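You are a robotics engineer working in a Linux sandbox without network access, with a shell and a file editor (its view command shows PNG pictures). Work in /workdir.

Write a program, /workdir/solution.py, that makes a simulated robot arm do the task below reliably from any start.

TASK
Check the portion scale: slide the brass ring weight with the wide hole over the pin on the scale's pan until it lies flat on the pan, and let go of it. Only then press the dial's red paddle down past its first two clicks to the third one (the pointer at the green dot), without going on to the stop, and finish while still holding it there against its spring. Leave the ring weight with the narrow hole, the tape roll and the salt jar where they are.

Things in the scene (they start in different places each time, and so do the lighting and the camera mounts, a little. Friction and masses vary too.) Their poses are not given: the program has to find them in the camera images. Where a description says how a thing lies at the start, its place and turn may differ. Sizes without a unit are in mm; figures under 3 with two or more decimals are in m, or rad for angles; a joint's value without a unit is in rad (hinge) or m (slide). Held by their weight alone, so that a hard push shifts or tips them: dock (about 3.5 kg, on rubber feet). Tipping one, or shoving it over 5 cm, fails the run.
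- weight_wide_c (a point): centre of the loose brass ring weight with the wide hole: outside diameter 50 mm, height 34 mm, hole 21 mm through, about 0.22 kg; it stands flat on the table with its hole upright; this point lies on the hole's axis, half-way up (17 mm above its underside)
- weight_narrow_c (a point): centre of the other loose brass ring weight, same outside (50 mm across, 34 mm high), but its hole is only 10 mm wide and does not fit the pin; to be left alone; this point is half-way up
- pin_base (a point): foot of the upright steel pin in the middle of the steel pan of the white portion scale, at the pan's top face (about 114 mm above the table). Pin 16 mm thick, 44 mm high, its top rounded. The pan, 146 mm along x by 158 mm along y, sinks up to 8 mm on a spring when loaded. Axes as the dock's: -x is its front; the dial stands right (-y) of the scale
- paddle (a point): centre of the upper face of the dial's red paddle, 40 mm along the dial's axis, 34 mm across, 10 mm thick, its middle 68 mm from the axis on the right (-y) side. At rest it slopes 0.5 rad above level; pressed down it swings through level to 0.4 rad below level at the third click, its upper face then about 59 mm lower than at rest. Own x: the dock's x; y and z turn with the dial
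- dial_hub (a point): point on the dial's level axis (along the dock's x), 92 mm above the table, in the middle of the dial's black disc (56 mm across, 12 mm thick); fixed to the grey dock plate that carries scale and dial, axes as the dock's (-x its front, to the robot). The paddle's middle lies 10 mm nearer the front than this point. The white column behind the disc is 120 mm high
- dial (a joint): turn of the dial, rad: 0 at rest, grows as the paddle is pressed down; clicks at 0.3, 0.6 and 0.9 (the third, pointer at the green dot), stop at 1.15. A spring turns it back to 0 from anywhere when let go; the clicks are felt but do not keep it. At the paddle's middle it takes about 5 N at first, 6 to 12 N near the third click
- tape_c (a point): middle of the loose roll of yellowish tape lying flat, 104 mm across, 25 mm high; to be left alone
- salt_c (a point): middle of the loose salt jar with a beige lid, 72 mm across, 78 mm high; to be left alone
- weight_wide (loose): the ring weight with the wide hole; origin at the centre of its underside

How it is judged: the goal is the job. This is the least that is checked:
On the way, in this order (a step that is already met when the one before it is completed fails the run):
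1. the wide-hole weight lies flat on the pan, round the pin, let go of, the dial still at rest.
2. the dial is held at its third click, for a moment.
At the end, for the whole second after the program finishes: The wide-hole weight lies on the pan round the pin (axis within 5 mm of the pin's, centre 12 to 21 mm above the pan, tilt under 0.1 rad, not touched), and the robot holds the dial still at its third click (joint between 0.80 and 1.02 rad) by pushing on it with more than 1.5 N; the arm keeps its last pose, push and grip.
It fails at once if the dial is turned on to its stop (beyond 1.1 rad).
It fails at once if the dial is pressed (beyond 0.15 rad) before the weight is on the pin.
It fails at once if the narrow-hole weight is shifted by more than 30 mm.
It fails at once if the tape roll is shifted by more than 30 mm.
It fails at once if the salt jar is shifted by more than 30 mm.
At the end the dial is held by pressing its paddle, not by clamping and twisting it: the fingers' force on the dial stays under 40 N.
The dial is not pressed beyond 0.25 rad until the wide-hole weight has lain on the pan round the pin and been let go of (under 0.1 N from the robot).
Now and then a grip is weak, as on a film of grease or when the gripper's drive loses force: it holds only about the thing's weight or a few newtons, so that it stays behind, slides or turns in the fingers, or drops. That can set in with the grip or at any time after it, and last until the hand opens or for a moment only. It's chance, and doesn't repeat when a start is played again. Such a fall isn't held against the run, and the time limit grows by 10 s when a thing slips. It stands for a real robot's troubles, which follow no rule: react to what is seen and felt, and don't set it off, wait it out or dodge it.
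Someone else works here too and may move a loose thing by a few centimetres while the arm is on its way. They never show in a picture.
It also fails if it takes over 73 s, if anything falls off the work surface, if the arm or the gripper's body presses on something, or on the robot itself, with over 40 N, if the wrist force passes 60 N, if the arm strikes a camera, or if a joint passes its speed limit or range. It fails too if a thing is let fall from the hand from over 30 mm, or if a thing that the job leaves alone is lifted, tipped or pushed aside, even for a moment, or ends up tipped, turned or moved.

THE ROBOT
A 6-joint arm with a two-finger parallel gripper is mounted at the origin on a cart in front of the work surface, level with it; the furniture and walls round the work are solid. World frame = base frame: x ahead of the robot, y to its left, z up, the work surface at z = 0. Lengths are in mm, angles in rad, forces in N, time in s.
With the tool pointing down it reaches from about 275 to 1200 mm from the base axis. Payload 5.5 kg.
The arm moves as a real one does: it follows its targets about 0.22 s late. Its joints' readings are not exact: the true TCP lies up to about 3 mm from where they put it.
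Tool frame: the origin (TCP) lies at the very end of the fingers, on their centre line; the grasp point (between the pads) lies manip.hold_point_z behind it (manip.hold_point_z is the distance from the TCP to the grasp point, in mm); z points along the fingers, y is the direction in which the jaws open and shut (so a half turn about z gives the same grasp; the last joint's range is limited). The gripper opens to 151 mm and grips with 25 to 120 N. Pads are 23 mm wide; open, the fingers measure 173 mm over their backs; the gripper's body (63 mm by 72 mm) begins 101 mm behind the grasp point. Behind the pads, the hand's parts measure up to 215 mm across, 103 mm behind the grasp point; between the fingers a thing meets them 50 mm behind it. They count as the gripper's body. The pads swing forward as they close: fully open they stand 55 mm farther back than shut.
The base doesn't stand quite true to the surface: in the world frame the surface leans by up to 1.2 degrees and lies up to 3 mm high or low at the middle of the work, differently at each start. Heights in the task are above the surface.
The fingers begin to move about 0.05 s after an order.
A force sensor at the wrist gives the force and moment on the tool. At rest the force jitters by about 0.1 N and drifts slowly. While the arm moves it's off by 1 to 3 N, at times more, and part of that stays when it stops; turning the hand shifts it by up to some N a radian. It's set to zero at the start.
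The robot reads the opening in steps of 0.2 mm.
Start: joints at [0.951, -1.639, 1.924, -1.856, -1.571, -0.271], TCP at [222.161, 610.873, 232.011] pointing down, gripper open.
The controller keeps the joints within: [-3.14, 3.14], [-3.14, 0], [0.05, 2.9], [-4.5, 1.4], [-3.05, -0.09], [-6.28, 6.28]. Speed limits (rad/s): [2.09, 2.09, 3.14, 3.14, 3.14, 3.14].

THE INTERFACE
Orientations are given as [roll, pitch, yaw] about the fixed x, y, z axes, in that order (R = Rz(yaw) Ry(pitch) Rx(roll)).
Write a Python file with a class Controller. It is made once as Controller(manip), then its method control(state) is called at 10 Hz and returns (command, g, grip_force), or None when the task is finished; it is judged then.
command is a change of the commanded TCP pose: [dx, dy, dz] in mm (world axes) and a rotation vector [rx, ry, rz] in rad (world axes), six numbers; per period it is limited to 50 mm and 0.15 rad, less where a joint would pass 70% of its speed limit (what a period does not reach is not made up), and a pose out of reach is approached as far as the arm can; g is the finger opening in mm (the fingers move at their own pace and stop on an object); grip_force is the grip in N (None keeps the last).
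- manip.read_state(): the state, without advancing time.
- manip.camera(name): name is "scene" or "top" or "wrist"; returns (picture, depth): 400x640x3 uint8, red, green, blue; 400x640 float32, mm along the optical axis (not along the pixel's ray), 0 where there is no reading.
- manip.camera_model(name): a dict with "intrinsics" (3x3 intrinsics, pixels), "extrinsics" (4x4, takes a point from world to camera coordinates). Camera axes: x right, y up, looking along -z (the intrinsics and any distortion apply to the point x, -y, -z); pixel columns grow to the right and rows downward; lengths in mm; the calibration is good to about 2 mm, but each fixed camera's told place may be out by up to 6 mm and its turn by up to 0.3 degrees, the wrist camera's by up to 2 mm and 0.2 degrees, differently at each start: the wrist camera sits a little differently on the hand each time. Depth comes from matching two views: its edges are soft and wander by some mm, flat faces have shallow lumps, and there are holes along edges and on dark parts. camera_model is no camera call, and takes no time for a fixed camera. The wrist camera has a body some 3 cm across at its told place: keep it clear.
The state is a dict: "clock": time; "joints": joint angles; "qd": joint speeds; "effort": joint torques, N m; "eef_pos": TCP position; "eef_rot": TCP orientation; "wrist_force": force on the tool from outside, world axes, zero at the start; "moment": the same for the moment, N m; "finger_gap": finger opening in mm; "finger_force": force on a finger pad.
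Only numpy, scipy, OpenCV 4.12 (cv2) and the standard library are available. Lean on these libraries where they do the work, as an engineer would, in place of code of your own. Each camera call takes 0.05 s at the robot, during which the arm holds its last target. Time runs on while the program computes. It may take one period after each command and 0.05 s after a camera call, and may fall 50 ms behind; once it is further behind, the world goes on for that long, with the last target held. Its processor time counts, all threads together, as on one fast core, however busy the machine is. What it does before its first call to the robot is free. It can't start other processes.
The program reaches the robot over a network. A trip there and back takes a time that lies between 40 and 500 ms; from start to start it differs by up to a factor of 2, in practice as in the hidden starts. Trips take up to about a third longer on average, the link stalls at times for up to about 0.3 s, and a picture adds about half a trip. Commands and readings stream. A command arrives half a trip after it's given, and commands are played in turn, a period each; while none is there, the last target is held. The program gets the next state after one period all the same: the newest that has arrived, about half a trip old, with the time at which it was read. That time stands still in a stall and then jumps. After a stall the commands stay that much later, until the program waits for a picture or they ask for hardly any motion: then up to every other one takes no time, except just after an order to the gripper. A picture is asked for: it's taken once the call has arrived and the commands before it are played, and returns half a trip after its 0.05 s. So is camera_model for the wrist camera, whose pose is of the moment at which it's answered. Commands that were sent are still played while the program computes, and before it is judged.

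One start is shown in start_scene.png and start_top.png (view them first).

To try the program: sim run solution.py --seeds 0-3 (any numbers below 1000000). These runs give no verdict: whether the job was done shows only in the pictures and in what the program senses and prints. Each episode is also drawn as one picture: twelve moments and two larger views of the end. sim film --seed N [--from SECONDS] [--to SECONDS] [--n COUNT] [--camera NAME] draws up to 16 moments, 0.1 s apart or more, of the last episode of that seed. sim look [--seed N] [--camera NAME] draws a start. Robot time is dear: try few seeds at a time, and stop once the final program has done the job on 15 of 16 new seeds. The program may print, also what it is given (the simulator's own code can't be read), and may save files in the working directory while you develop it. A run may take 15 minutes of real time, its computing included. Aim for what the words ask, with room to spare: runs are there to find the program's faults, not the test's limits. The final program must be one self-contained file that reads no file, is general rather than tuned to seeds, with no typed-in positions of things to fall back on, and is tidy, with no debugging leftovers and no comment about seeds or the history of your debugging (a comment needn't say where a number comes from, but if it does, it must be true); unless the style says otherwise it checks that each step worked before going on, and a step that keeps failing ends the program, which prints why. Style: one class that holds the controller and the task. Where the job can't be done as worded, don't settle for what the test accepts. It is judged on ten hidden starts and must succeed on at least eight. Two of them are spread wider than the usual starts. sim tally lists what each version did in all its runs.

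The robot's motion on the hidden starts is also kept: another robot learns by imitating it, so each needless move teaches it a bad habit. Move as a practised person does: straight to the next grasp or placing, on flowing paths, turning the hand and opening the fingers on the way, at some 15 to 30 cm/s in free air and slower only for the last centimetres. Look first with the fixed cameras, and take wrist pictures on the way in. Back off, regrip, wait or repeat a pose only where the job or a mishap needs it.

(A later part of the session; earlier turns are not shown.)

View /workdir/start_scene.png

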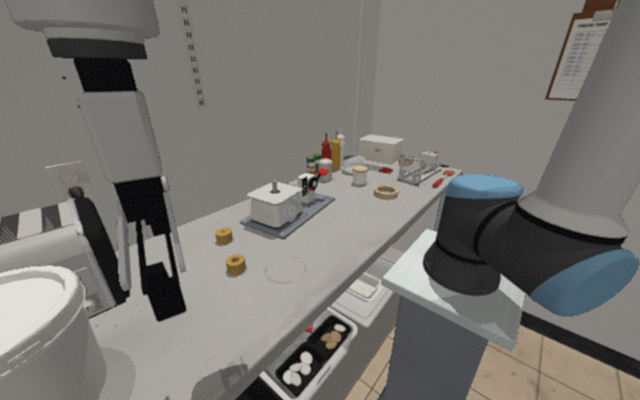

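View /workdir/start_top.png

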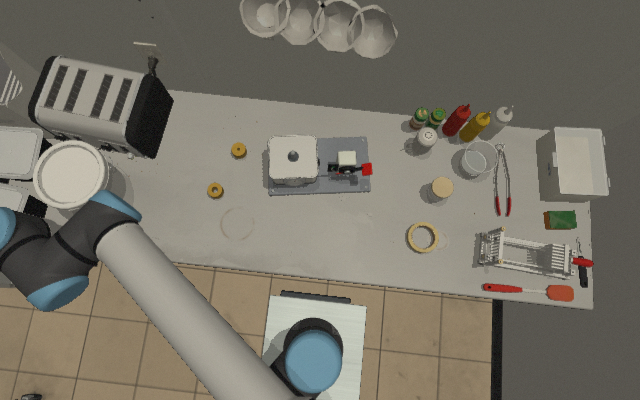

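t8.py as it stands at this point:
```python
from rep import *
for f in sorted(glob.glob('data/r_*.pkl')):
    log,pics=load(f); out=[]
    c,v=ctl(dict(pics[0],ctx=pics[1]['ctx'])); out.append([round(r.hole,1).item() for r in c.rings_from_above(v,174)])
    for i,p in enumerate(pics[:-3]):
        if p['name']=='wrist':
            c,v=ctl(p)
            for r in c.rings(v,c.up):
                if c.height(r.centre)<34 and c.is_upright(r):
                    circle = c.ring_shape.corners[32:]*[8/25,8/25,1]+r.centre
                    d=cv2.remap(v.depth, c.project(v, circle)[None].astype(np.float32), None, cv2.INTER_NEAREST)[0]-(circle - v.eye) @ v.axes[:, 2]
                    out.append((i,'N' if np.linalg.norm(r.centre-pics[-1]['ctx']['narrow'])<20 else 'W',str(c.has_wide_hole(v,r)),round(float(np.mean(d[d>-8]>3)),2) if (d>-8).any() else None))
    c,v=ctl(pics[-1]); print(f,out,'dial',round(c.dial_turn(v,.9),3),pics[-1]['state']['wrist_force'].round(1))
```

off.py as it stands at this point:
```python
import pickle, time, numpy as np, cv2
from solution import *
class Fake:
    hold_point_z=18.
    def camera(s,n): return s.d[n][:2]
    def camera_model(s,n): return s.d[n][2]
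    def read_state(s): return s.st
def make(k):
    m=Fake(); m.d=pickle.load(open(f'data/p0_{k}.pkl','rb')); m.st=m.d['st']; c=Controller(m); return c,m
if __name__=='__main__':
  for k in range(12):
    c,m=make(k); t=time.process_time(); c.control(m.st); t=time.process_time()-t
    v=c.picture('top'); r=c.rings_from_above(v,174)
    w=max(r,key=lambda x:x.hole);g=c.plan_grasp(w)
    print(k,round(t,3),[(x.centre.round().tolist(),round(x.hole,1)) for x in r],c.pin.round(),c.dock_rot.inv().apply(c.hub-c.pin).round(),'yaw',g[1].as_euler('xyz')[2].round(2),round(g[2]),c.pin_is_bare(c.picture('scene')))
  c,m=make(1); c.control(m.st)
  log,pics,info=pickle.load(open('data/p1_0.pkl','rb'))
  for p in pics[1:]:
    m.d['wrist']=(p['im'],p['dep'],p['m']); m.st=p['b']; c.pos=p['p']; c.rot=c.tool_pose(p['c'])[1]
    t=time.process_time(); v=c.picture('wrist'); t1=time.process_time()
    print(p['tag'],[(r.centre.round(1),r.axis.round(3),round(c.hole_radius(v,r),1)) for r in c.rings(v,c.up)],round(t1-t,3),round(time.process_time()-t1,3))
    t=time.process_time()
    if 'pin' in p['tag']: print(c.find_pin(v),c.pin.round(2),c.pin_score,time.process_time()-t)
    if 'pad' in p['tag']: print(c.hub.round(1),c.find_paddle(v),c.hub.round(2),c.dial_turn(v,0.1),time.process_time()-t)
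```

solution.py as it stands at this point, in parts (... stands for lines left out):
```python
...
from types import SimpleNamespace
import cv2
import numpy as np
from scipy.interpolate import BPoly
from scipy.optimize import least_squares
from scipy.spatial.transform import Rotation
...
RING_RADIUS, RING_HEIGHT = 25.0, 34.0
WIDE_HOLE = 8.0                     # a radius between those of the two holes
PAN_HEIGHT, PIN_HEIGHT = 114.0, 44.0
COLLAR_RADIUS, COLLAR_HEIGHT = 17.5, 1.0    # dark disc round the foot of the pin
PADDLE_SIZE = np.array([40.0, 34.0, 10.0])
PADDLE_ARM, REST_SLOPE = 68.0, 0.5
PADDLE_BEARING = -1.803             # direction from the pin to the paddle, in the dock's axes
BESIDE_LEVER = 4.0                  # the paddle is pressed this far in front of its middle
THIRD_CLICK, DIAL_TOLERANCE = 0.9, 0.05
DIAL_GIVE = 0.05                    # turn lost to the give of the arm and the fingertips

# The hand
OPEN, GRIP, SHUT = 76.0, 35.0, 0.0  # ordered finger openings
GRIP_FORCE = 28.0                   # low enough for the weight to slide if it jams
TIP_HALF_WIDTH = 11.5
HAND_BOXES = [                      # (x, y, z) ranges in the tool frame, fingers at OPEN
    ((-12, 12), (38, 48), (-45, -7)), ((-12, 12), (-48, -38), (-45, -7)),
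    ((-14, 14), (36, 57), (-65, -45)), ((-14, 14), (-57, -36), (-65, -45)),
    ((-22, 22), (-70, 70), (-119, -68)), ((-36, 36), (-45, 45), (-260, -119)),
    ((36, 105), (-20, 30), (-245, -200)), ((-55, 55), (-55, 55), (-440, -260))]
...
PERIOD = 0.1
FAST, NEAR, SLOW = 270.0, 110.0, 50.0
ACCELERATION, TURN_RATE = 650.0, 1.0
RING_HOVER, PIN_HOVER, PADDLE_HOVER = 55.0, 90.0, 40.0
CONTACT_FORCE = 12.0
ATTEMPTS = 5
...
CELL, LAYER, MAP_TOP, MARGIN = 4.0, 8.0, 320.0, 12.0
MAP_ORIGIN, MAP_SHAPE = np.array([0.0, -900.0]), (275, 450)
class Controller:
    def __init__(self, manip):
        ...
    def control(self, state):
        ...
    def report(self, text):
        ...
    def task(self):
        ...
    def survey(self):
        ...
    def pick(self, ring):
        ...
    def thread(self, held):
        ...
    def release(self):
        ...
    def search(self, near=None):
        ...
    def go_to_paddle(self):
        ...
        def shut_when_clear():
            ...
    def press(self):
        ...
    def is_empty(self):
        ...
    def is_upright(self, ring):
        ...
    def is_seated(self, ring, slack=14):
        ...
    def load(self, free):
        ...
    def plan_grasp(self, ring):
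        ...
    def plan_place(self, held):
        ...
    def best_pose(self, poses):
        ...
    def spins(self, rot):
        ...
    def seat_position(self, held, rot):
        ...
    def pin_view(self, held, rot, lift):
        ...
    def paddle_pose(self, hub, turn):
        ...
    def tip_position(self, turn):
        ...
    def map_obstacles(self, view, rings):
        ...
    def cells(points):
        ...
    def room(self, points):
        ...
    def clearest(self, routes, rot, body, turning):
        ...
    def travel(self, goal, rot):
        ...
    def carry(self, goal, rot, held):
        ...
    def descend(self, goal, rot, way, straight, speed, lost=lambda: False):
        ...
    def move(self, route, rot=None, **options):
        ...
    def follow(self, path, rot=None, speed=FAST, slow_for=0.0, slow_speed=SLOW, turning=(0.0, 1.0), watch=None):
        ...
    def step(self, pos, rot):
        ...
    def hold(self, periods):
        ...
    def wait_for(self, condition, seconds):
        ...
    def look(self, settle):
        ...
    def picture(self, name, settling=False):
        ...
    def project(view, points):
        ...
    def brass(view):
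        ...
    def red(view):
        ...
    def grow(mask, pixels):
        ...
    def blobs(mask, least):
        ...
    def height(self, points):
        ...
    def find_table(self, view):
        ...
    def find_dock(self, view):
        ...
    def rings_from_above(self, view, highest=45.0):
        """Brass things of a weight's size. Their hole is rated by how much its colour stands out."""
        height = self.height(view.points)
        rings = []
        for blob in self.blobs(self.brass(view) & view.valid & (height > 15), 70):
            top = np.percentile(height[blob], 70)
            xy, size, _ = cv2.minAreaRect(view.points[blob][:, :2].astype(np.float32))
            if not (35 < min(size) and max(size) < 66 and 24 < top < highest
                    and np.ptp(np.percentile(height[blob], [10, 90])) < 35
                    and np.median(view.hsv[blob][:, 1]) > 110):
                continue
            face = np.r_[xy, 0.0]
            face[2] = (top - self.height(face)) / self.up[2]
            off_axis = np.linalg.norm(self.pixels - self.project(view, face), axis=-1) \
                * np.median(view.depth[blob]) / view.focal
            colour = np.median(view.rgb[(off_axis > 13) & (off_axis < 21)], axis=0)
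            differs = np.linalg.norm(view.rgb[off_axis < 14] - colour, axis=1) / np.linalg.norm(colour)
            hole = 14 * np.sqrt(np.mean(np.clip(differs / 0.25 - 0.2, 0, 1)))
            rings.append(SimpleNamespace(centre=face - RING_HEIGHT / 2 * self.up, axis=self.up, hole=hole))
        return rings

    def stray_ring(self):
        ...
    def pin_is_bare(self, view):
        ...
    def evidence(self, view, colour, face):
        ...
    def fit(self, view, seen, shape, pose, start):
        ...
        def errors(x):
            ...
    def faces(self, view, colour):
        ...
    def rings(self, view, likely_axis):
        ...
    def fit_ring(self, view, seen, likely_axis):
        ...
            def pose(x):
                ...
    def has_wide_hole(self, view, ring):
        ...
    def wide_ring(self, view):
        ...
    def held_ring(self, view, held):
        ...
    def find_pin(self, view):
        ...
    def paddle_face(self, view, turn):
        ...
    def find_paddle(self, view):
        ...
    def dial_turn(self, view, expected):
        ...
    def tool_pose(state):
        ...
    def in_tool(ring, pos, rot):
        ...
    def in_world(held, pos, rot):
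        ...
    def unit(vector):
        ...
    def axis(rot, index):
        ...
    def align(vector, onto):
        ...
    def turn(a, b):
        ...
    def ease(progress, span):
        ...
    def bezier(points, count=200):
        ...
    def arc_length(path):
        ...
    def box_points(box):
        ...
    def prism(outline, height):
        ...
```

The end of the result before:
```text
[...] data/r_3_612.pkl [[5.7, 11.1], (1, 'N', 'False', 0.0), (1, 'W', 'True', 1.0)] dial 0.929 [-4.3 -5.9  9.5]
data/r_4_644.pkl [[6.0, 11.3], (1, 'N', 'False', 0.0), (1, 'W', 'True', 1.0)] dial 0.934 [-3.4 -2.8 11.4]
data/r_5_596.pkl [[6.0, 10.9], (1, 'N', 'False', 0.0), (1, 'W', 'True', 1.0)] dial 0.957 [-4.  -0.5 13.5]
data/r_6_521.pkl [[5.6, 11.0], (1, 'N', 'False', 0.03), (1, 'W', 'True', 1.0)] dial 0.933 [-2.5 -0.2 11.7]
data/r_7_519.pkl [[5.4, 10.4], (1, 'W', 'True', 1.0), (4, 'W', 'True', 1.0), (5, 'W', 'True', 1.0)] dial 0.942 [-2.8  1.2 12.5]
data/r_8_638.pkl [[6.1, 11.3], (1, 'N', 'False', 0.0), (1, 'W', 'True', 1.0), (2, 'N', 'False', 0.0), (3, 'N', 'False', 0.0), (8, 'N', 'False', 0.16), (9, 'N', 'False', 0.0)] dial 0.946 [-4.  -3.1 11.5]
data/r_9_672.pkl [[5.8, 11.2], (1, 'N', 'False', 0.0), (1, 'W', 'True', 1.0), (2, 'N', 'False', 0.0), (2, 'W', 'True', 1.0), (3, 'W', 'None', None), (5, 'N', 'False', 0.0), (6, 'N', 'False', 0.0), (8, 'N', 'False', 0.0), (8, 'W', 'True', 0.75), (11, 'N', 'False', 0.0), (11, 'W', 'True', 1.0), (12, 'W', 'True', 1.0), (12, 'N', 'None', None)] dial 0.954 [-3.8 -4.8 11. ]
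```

```bash
cd /workdir; python3 - <<'E'
s=open('/workdir/solution.py').read()
def rep(a,b):
    global s
    assert s.count(a)==1,a
    s=s.replace(a,b)
rep("DIAL_GIVE = 0.05 ","DIAL_GIVE = 0.03 ")
rep('''            if not (35 < min(size) and max(size) < 66 and 24 < top < highest
                    and np.ptp(np.percentile(height[blob], [10, 90])) < 35
                    and np.median(view.hsv[blob][:, 1]) > 110):''','''            hue, saturation, _ = np.median(view.hsv[blob], axis=0)
            if not (29 < min(size) and max(size) < 63 and 24 < top < highest and hue > 15 and saturation > 115
                    and np.ptp(np.percentile(height[blob], [10, 90])) < 35):''')
open('/workdir/solution.py','w').write(s)
E
OMP_NUM_THREADS=1 python3 t8.py | cut -c1-45; sed -i 's/round(c.hole_radius(v,r),1)/c.has_wide_hole(v,r)/; s/,c.pin_score//' off.py;  OMP_NUM_THREADS=1 python3 off.py | sed 's/np.float64//g' | cut -c1-100 | head -12
cat > misctail.py <<'E'

Dev=Controller
class Controller(Dev):
    first=True
    def rings_from_above(s,v,*a):
        r=Dev.rings_from_above(s,v,*a)
        if MODE=='hide' and not a: r=[x for x in r if x.hole<8]
        return r
    def plan_grasp(s,ring):
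        pos,rot,room=Dev.plan_grasp(s,ring)
        if MODE=='turn':
            rot=rot*Rotation.from_rotvec([0,0.5*(-1)**int(s.pin[0]),0]) if s.axis(rot,2)@s.up<-.99 else rot
            pos=ring.centre+6*s.axis(rot,2)
        return pos,rot,room
    def pick(s,ring):
        h=yield from Dev.pick(s,ring)
        if MODE=='turn' and h: h.axis=np.array([0,0,-1.])
        return h
    def find_pin(s,v):
        r=Dev.find_pin(s,v)
        if MODE=='off' and s.first: s.first=False; s.pin=s.pin+[5,4,0]
        return r
E
for m in hide turn off; do (cat solution.py devtail.py misctail.py; echo "MODE='$m'") > m_$m.py; done
sim run m_hide.py --seeds 40 | grep -v ' pic ';sim run m_turn.py --seeds 41-42| grep -v ' pic '; sim run m_off.py --seeds 43
```

```bash
cd /workdir; (cat solution.py devtail.py droptail.py; echo "DROPS=[11,14,16,20,28]") > drop.py; sim run drop.py --seeds 44-49 | grep -v ' pic '
```

```text
data/r_0_453.pkl [[6.1, 10.7], (1, 'N', 'Fals
data/r_10_529.pkl [[6.0, 11.2], (1, 'W', 'Tru
data/r_11_496.pkl [[5.7, 10.5], (1, 'W', 'Tru
data/r_12_488.pkl [[11.3, 5.9], (1, 'W', 'Tru
data/r_1_484.pkl [[5.1, 10.3], (1, 'W', 'True
data/r_2_677.pkl [[5.6, 10.7], (1, 'N', 'Fals
data/r_3_612.pkl [[5.7, 11.1], (1, 'N', 'Fals
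data/r_4_644.pkl [[6.0, 11.3], (1, 'N', 'Fals
data/r_5_596.pkl [[6.0, 10.9], (1, 'N', 'Fals
data/r_6_521.pkl [[5.6, 11.0], (1, 'N', 'Fals
data/r_7_519.pkl [[5.4, 10.4], (1, 'W', 'True
data/r_8_638.pkl [[6.1, 11.3], (1, 'N', 'Fals
data/r_9_672.pkl [[5.8, 11.2], (1, 'N', 'Fals
0 0.164 [([366.0, 359.0, 16.0], (5.5)), ([643.0, 304.0, 9.0], (11.0))] [485. 224. 111.] [ -56. -177.
1 0.196 [([412.0, 318.0, 18.0], (6.0)), ([623.0, 281.0, 19.0], (10.9))] [452.  79. 115.] [ -55. -174
2 0.177 [([463.0, 342.0, 24.0], (6.0)), ([487.0, 235.0, 21.0], (11.5))] [686.  94. 119.] [ -56. -179
3 0.163 [([539.0, 335.0, 17.0], (5.9)), ([474.0, 244.0, 14.0], (11.1))] [496.  92. 109.] [ -56. -177
4 0.229 [([405.0, 345.0, 13.0], (6.2)), ([607.0, 320.0, 10.0], (11.0))] [598.   2. 110.] [ -55. -177
5 0.238 [([598.0, 295.0, 24.0], (6.0)), ([469.0, 228.0, 24.0], (11.0))] [511.  42. 122.] [ -56. -180
6 0.226 [([380.0, 332.0, 22.0], (5.9)), ([612.0, 316.0, 25.0], (11.0))] [494.  23. 117.] [ -55. -176
7 0.254 [([534.0, 285.0, 14.0], (6.2)), ([496.0, 360.0, 14.0], (11.4))] [509.  21. 114.] [ -55. -175
8 0.241 [([543.0, 284.0, 19.0], (5.9)), ([373.0, 282.0, 18.0], (11.2))] [591.  94. 115.] [ -56. -177
9 0.238 [([402.0, 327.0, 22.0], (5.5)), ([543.0, 297.0, 17.0], (10.5))] [598.  88. 112.] [ -56. -178
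10 0.171 [([603.0, 296.0, 11.0], (6.0)), ([406.0, 281.0, 10.0], (11.3))] [518. -34. 110.] [ -55. -17
11 0.224 [([546.0, 413.0, 17.0], (10.9)), ([429.0, 265.0, 15.0], (5.9))] [652.  34. 120.] [ -55. -17
seed 40: ran (16.59 s, 0.44 s of it while the program computed)
  peaks (forces smoothed over 0.04 s; joint_speed as a share of its limit): {'wrist_N': 14.78, 'joint_speed': 0.4}
  printed:
      1.1 s     wide [412.9 313.2  12.7] axis [0.02 0.01 1.  ] hole True
      1.1 s  found the wide-hole weight
      1.1 s     grasp [413. 313.  -0.] rpy [-3.12  0.02  1.38] room 12
      3.7 s     wide [418.5 312.6  12.7] axis [0.02 0.01 1.  ] hole True
      3.7 s     grasp [418. 312.  -0.] rpy [-3.13  0.02  0.91] room 14
      5.4 s  holding the wide-hole weight
      8.0 s     held [  1.1  -1.2 -11.6] (was [  0.    0.  -11.5]) axis [ 0.  0. -1.] rel pin [ -5.4  -4.7 104.6]
      8.0 s     pin True [627.1  38.  109.5] moved [4.8 9.6 5.6]
     10.2 s     held [  1.1  -1.4 -11.8] (was [  1.1  -1.2 -11.6]) axis [ 0.  0. -1.] rel pin [-0.4  0.1 16.4]
     10.2 s  the weight lies on the pan round the pin
     12.7 s     hub True moved [8.6 8.7 5.1] rel pin [ -51.7 -177.1  -22.1]
     15.2 s  dial at 0.95 rad, pressed with 13.8 N
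    /workdir/data/r_13_627.pkl
seed 40 drawn, picture: /workdir/pics/film_27_40.png
1 run
seed 41: ran (16.67 s, 0.25 s of it while the program computed)
  peaks (forces smoothed over 0.04 s; joint_speed as a share of its limit): {'wrist_N': 13.42, 'joint_speed': 0.53}; upsets: ['weight_wide was moved 15 mm at 1.3 s']
  printed:
      0.3 s     grasp [408. 392.  -3.] rpy [3.13 0.01 1.22] room 114
      2.6 s     wide [413.2 375.9  10. ] axis [-0.    0.02  1.  ] hole True
      2.6 s     grasp [413. 376.  -3.] rpy [3.14 0.02 1.54] room 112
      4.1 s  holding the wide-hole weight
      6.9 s     held [ 0.2  0.4 -4.3] (was [ 0.   0.  -4.5]) axis [-0.521 -0.004 -0.854] rel pin [ -1.4  -6.4 104.3]
      6.9 s  the weight has turned in the fingers
      8.2 s     held [-0.2  0.3 -4.3] (was [ 0.2  0.4 -4.3]) axis [-0.521 -0.004 -0.854] rel pin [ -1.   -0.3 104. ]
      8.2 s     pin True [538.6  14.3 115.7] moved [5.5 2.5 1.5]
     10.3 s     held [ 0.1  0.3 -4.6] (was [-0.2  0.3 -4.3]) axis [-0.521 -0.004 -0.854] rel pin [-0.2  0.4 16.4]
     10.3 s  the weight lies on the pan round the pin
     12.8 s     hub True moved [6.5 2.8 5.5] rel pin [ -54.2 -176.5  -19.8]
     15.3 s  dial at 0.89 rad, pressed with 7.2 N
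    /workdir/data/r_14_538.pkl
seed 42: ran (18.02 s, 0.34 s of it while the program computed)
  peaks (forces smoothed over 0.04 s; joint_speed as a share of its limit): {'wrist_N': 11.96, 'joint_speed': 0.43}
  printed:
      0.4 s     grasp [495. 302.  17.] rpy [-3.14 -0.01  1.22] room 36
      3.3 s     wide [495.9 307.4  20.4] axis [ 0.   -0.01  1.  ] hole True
      3.3 s     grasp [496. 308.   7.] rpy [-3.14 -0.01  1.54] room 37
      4.9 s  holding the wide-hole weight
      7.3 s     held [ 0.6 -0.7 -4.4] (was [ 0.   0.  -4.5]) axis [ 0.466  0.008 -0.885] rel pin [ -1.8  -6.1 104.4]
      7.3 s  the weight has turned in the fingers
      8.9 s     held [ 0.6 -0.7 -4.3] (was [ 0.6 -0.7 -4.4]) axis [ 0.466  0.008 -0.885] rel pin [  3.6  35.2 104.4]
      8.9 s     pin True [513.7 108.4 116.3] moved [ 0.9  4.4 -8.7]
     11.3 s     held [ 0.5 -0.8 -4.3] (was [ 0.6 -0.7 -4.3]) axis [ 0.466  0.008 -0.885] rel pin [-0.2  0.  16. ]
     11.3 s  the weight lies on the pan round the pin
     14.0 s     hub True moved [ 1.5  6.3 -6.8] rel pin [ -54.9 -176.2  -22.4]
     16.6 s  dial at 0.92 rad, pressed with 10.2 N
    /workdir/data/r_15_513.pkl
seed 41 drawn, picture: /workdir/pics/film_29_41.png
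seed 42 drawn, picture: /workdir/pics/film_29_42.png
2 run
seed 43: ran (20.14 s, 0.15 s of it while the program computed)
  peaks (forces smoothed over 0.04 s; joint_speed as a share of its limit): {'wrist_N': 18.85, 'joint_speed': 0.33}
  printed:
      0.5 s     grasp [471. 227.   8.] rpy [3.14 0.01 1.38] room 29
      3.6 s     pic 1 lag [-0.3  0.4  0.8] qd 0.027 F [-0.1  0.1 -0.2] gap 76.0 ff 0.0
      3.6 s     wide [475.3 225.4  15. ] axis [-0.    0.01  1.  ] hole True
      3.6 s     grasp [475. 225.   2.] rpy [3.14 0.01 1.38] room 31
      5.0 s  holding the wide-hole weight
      7.5 s     pic 2 lag [-0.2  0.5 -0.3] qd 0.013 F [-0.1 -0.  -2.7] gap 49.5 ff 29.5
      7.5 s     held [  0.3   0.2 -12.1] (was [ -0.    0.  -11.5]) axis [ 0.  0. -1.] rel pin [ -2.5  -6.2 105.1]
      7.5 s     pin True [492.7  -2.9 115.8] moved [ 1.5  1.9 -5.7]
      9.5 s     pic 3 lag [-0.9 -0.3 -2.5] qd 0.040 F [-6.6 -6.1 -4.9] gap 49.5 ff 29.9
      9.5 s     held [  0.4  -0.  -12.1] (was [  0.3   0.2 -12.1]) axis [-0.  0. -1.] rel pin [-2.2 -0.5 47.1]
      9.5 s  the weight caught on the pin
     11.1 s     pic 4 lag [-0.1  0.2 -0.5] qd 0.009 F [-0.1 -0.  -2.9] gap 49.5 ff 30.1
     11.1 s     held [  0.3   0.1 -12.1] (was [  0.4  -0.  -12.1]) axis [-0.  0. -1.] rel pin [ -2.6  -7.2 104. ]
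     11.1 s     pin True [494.2  -0.9 116.2] moved [-3.5 -2.   0.4]
     13.3 s     pic 5 lag [-0.2  0.1  0.4] qd 0.013 F [-0.7  0.3 -0.7] gap 49.5 ff 30.3
     13.3 s     held [  0.5   0.1 -12.3] (was [  0.3   0.1 -12.1]) axis [-0.  0. -1.] rel pin [-0.2  0.4 15.8]
     13.3 s  the weight lies on the pan round the pin
     16.2 s     pic 7 lag [0.  0.1 0. ] qd 0.003 F [-0.1  0.2 -0. ] gap 0.0 ff 0.0
     16.2 s     hub True moved [ 3.3  0.7 -2.6] rel pin [ -54.5 -176.2  -21.9]
     18.7 s     pic 8 lag [ 0.6 -1.1  1.2] qd 0.006 F [-2.3 -2.9 10.7] gap 0.0 ff 5.4
     18.7 s  dial at 0.93 rad, pressed with 10.8 N
    /workdir/data/r_16_494.pkl
seed 43 drawn, picture: /workdir/pics/film_30_43.png
1 run
```

```text
seed 44: ran (21.67 s, 0.31 s of it while the program computed)
  peaks (forces smoothed over 0.04 s; joint_speed as a share of its limit): {'wrist_N': 12.33, 'joint_speed': 0.42}
  printed:
      0.3 s     grasp [558. 440.  -4.] rpy [3.12 0.01 1.22] room 63
      2.9 s     wide [552.6 441.3   7.5] axis [-0.01  0.01  1.  ] hole True
      2.9 s     grasp [553. 441.  -5.] rpy [3.12 0.01 1.22] room 62
      4.1 s  holding the wide-hole weight
      4.1 s     WILL DROP at 16
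      6.7 s  the weight is no longer in the hand
      7.6 s  found the wide-hole weight
      7.6 s     grasp [557. 370.  -1.] rpy [3.12 0.01 1.22] room 120
      9.6 s     wide [551.6 372.2   8.8] axis [-0.01  0.01  1.  ] hole True
      9.6 s     grasp [552. 372.  -4.] rpy [3.12 0.01 1.22] room 115
     10.9 s  holding the wide-hole weight
     13.4 s     held [ -0.6  -1.  -11.2] (was [  0.   -0.  -11.5]) axis [-0.  0. -1.] rel pin [ -5.4  -5.6 104.1]
     13.4 s     pin True [581.1 115.  111.4] moved [-7.2 -0.7 -2.3]
     15.4 s     held [ -0.3  -1.1 -11.4] (was [ -0.6  -1.  -11.2]) axis [-0.  0. -1.] rel pin [-0.4  0.4 16.6]
     15.4 s  the weight lies on the pan round the pin
     17.9 s     hub True moved [-2.   1.  -1.9] rel pin [ -50.  -177.4  -20.5]
     20.3 s  dial at 0.90 rad, pressed with 7.6 N
    /workdir/data/r_19_581.pkl
seed 45: ran (26.88 s, 0.49 s of it while the program computed)
  peaks (forces smoothed over 0.04 s; joint_speed as a share of its limit): {'wrist_N': 11.88, 'joint_speed': 0.46}
  printed:
      0.6 s     grasp [408. 301.  11.] rpy [-3.14  0.    1.22] room 123
      3.3 s     wide [402.8 304.4  16. ] axis [0.01 0.   1.  ] hole True
      3.3 s     grasp [403. 304.   3.] rpy [-3.14  0.    1.22] room 125
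      4.7 s  holding the wide-hole weight
      4.7 s     WILL DROP at 16
      7.6 s  the weight is no longer in the hand
      8.6 s  found the wide-hole weight
      8.6 s     grasp [463. 420.  25.] rpy [-3.14  0.    1.22] room 79
     11.4 s     wide [456.9 420.6  22.5] axis [-0.98  0.18  0.02] hole None
     11.4 s     grasp [461. 420.  18.] rpy [ 3.14 -0.77 -0.18] room 114
     13.9 s     wide [456.6 420.   21.5] axis [ 0.98 -0.17  0.04] hole None
     13.9 s     grasp [461. 419.  17.] rpy [ 3.14 -0.8  -0.17] room 115
     15.3 s  holding the wide-hole weight
     19.1 s  the weight is no longer in the hand
     19.9 s     wide [485.3 -19.2 126.9] axis [0.01 0.   1.  ] hole False
     19.9 s  found the wide-hole weight
     22.8 s     hub True moved [-2.2  4.9 -4.9] rel pin [ -57.1 -171.8  -30.2]
     25.5 s  dial at 0.92 rad, pressed with 11.6 N
    /workdir/data/r_18_489.pkl
seed 46: ran (21.6 s, 0.12 s of it while the program computed)
  peaks (forces smoothed over 0.04 s; joint_speed as a share of its limit): {'wrist_N': 13.08, 'joint_speed': 0.34}
  printed:
      0.4 s     grasp [593. 373.  -5.] rpy [3.13 0.01 1.22] room 69
      3.4 s     wide [593.  380.6   9.1] axis [-0.01  0.02  1.  ] hole True
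      3.4 s     grasp [593. 380.  -4.] rpy [3.13 0.01 1.22] room 73
      4.7 s  holding the wide-hole weight
      4.7 s     WILL DROP at 11
      6.4 s  the weight slipped out of the fingers
      7.3 s     wide [633.7 253.8  14.8] axis [-0.01  0.02  1.  ] hole None
      7.3 s  found the wide-hole weight
      7.3 s     grasp [634. 254.   2.] rpy [3.13 0.01 1.22] room 62
      9.1 s     wide [632.2 253.9  11.1] axis [-0.01  0.02  1.  ] hole True
      9.1 s     grasp [632. 254.  -2.] rpy [3.13 0.01 1.22] room 62
     10.6 s  holding the wide-hole weight
     12.9 s     held [ -1.4  -0.2 -11.9] (was [  0.    0.  -11.5]) axis [ 0.  0. -1.] rel pin [ -4.2  -7.6 104.8]
     12.9 s     pin True [666.2  76.7 112.5] moved [-4.   6.4  1.1]
     15.0 s     held [-1.3  0.  -9.2] (was [ -1.4  -0.2 -11.9]) axis [-0.  0. -1.] rel pin [ 0.1  0.  13.7]
     15.0 s  the weight lies on the pan round the pin
     17.6 s     hub True moved [-0.6  7.1  3. ] rel pin [ -51.9 -176.4  -21.7]
     20.2 s  dial at 0.92 rad, pressed with 9.2 N
    /workdir/data/r_17_666.pkl
seed 47: ran (21.99 s, 0.35 s of it while the program computed)
  peaks (forces smoothed over 0.04 s; joint_speed as a share of its limit): {'wrist_N': 15.2, 'joint_speed': 0.4}
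  printed:
      0.3 s     grasp [545. 284.  10.] rpy [3.14 0.01 0.59] room 26
      3.2 s     wide [542.7 280.1   9.2] axis [0.   0.01 1.  ] hole True
      3.2 s     grasp [543. 280.  -4.] rpy [3.14 0.01 0.44] room 27
      4.5 s  holding the wide-hole weight
      4.5 s     WILL DROP at 20
      6.9 s  the weight is no longer in the hand
      7.4 s     wide [678.1 103.2 120.4] axis [0.   0.01 1.  ] hole True
      7.4 s  found the wide-hole weight
      7.4 s     grasp [678. 103. 107.] rpy [3.14 0.01 0.44] room 0
      8.5 s     wide [678.3 103.2 119.6] axis [0.   0.01 1.  ] hole True
      8.5 s     grasp [678. 103. 107.] rpy [3.14 0.01 0.44] room 0
     11.0 s  holding the wide-hole weight
     12.4 s     held [ -0.1   0.1 -11.9] (was [  0.    0.  -11.5]) axis [ 0. -0. -1.] rel pin [ -6.4  -4.7 104.1]
     12.4 s     pin True [676.2 105.  106.7] moved [ -2.2  -5.5 -11.5]
     14.6 s     held [  0.    0.1 -12. ] (was [ -0.1   0.1 -11.9]) axis [ 0. -0. -1.] rel pin [-0.4 -0.  16.5]
     14.6 s  the weight lies on the pan round the pin
     17.4 s     hub True moved [-0.2 -2.3 -6.3] rel pin [ -54.5 -175.5  -20.3]
     19.9 s  dial at 0.95 rad, pressed with 14.1 N
     20.6 s  dial at 0.91 rad, pressed with 10.4 N
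    /workdir/data/r_20_676.pkl
seed 48: ran (22.92 s, 0.3 s of it while the program computed)
  peaks (forces smoothed over 0.04 s; joint_speed as a share of its limit): {'wrist_N': 23.72, 'joint_speed': 0.37}; upsets: ['weight_wide was moved 16 mm at 2.2 s']
  printed:
      0.5 s     grasp [527. 255.  -1.] rpy [3.14 0.01 1.22] room 73
      3.5 s     wide [537.  273.2   7.4] axis [0.   0.01 1.  ] hole True
      3.5 s     grasp [537. 273.  -6.] rpy [3.14 0.01 1.22] room 59
      5.0 s  holding the wide-hole weight
      5.0 s     WILL DROP at 16
      7.5 s  the weight is no longer in the hand
      8.2 s     wide [560.9  62.5 124.2] axis [0.   0.01 1.  ] hole True
      8.2 s  found the wide-hole weight
      8.2 s     grasp [561.  62. 111.] rpy [3.14 0.01 1.22] room 0
      9.6 s     wide [560.1  64.  121.8] axis [0.   0.01 1.  ] hole True
      9.6 s     grasp [560.  64. 109.] rpy [3.14 0.01 1.22] room 0
     12.3 s  holding the wide-hole weight
     13.8 s     held [ -1.6  -0.9 -12.8] (was [  0.    0.  -11.5]) axis [ 0. -0. -1.] rel pin [ -5.   -7.6 105.5]
     13.8 s     pin True [561.7  28.3 109.7] moved [-3.   8.  -3.2]
     16.1 s     held [-1.2 -1.1 -9.1] (was [ -1.6  -0.9 -12.8]) axis [ 0. -0. -1.] rel pin [ 0.   0.4 12.7]
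     16.1 s  the weight lies on the pan round the pin
     19.0 s     hub True moved [0.3 5.9 0.2] rel pin [ -51.6 -176.7  -22.3]
     21.5 s  dial at 0.95 rad, pressed with 13.2 N
    /workdir/data/r_21_561.pkl
seed 49: ran (22.57 s, 0.4 s of it while the program computed)
  peaks (forces smoothed over 0.04 s; joint_speed as a share of its limit): {'wrist_N': 12.24, 'joint_speed': 0.27}; upsets: ['weight_wide was moved 26 mm at 2.2 s']
  printed:
      0.3 s     grasp [611. 378.  10.] rpy [-3.13 -0.02  1.22] room 113
      3.1 s     wide [618.4 407.5  20.7] axis [ 0.   -0.02  1.  ] hole True
      3.1 s     grasp [618. 408.   8.] rpy [-3.13 -0.02  1.22] room 82
      4.5 s  holding the wide-hole weight
      4.5 s     WILL DROP at 11
      6.2 s  the weight slipped out of the fingers
      8.8 s  found the wide-hole weight
      8.8 s     grasp [639. 271.   8.] rpy [-3.14 -0.02  1.61] room 84
     10.7 s     wide [639.  275.1  18.3] axis [ 0.   -0.02  1.  ] hole True
     10.7 s     grasp [639. 275.   5.] rpy [-3.14 -0.02  1.61] room 80
     12.0 s  holding the wide-hole weight
     14.2 s     held [ -0.7   0.9 -11.4] (was [  0.   -0.  -11.5]) axis [-0.  0. -1.] rel pin [  0.7  -7.3 104.4]
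     14.2 s     pin True [636.3  82.2 113.5] moved [-0.3  0.8 -2.9]
     16.3 s     held [ -0.5   0.7 -11.5] (was [ -0.7   0.9 -11.4]) axis [-0.  0. -1.] rel pin [-0.4  0.2 16.4]
     16.3 s  the weight lies on the pan round the pin
     18.8 s     hub True moved [ 3.3  4.  -1.2] rel pin [ -52.4 -176.5  -20.7]
     21.2 s  dial at 0.92 rad, pressed with 9.9 N
    /workdir/data/r_22_636.pkl
seed 44 drawn, picture: /workdir/pics/film_36_44.png
seed 45 drawn, picture: /workdir/pics/film_36_45.png
seed 46 drawn, picture: /workdir/pics/film_36_46.png
seed 47 drawn, picture: /workdir/pics/film_36_47.png
seed 48 drawn, picture: /workdir/pics/film_36_48.png
seed 49 drawn, picture: /workdir/pics/film_36_49.png
6 run
```

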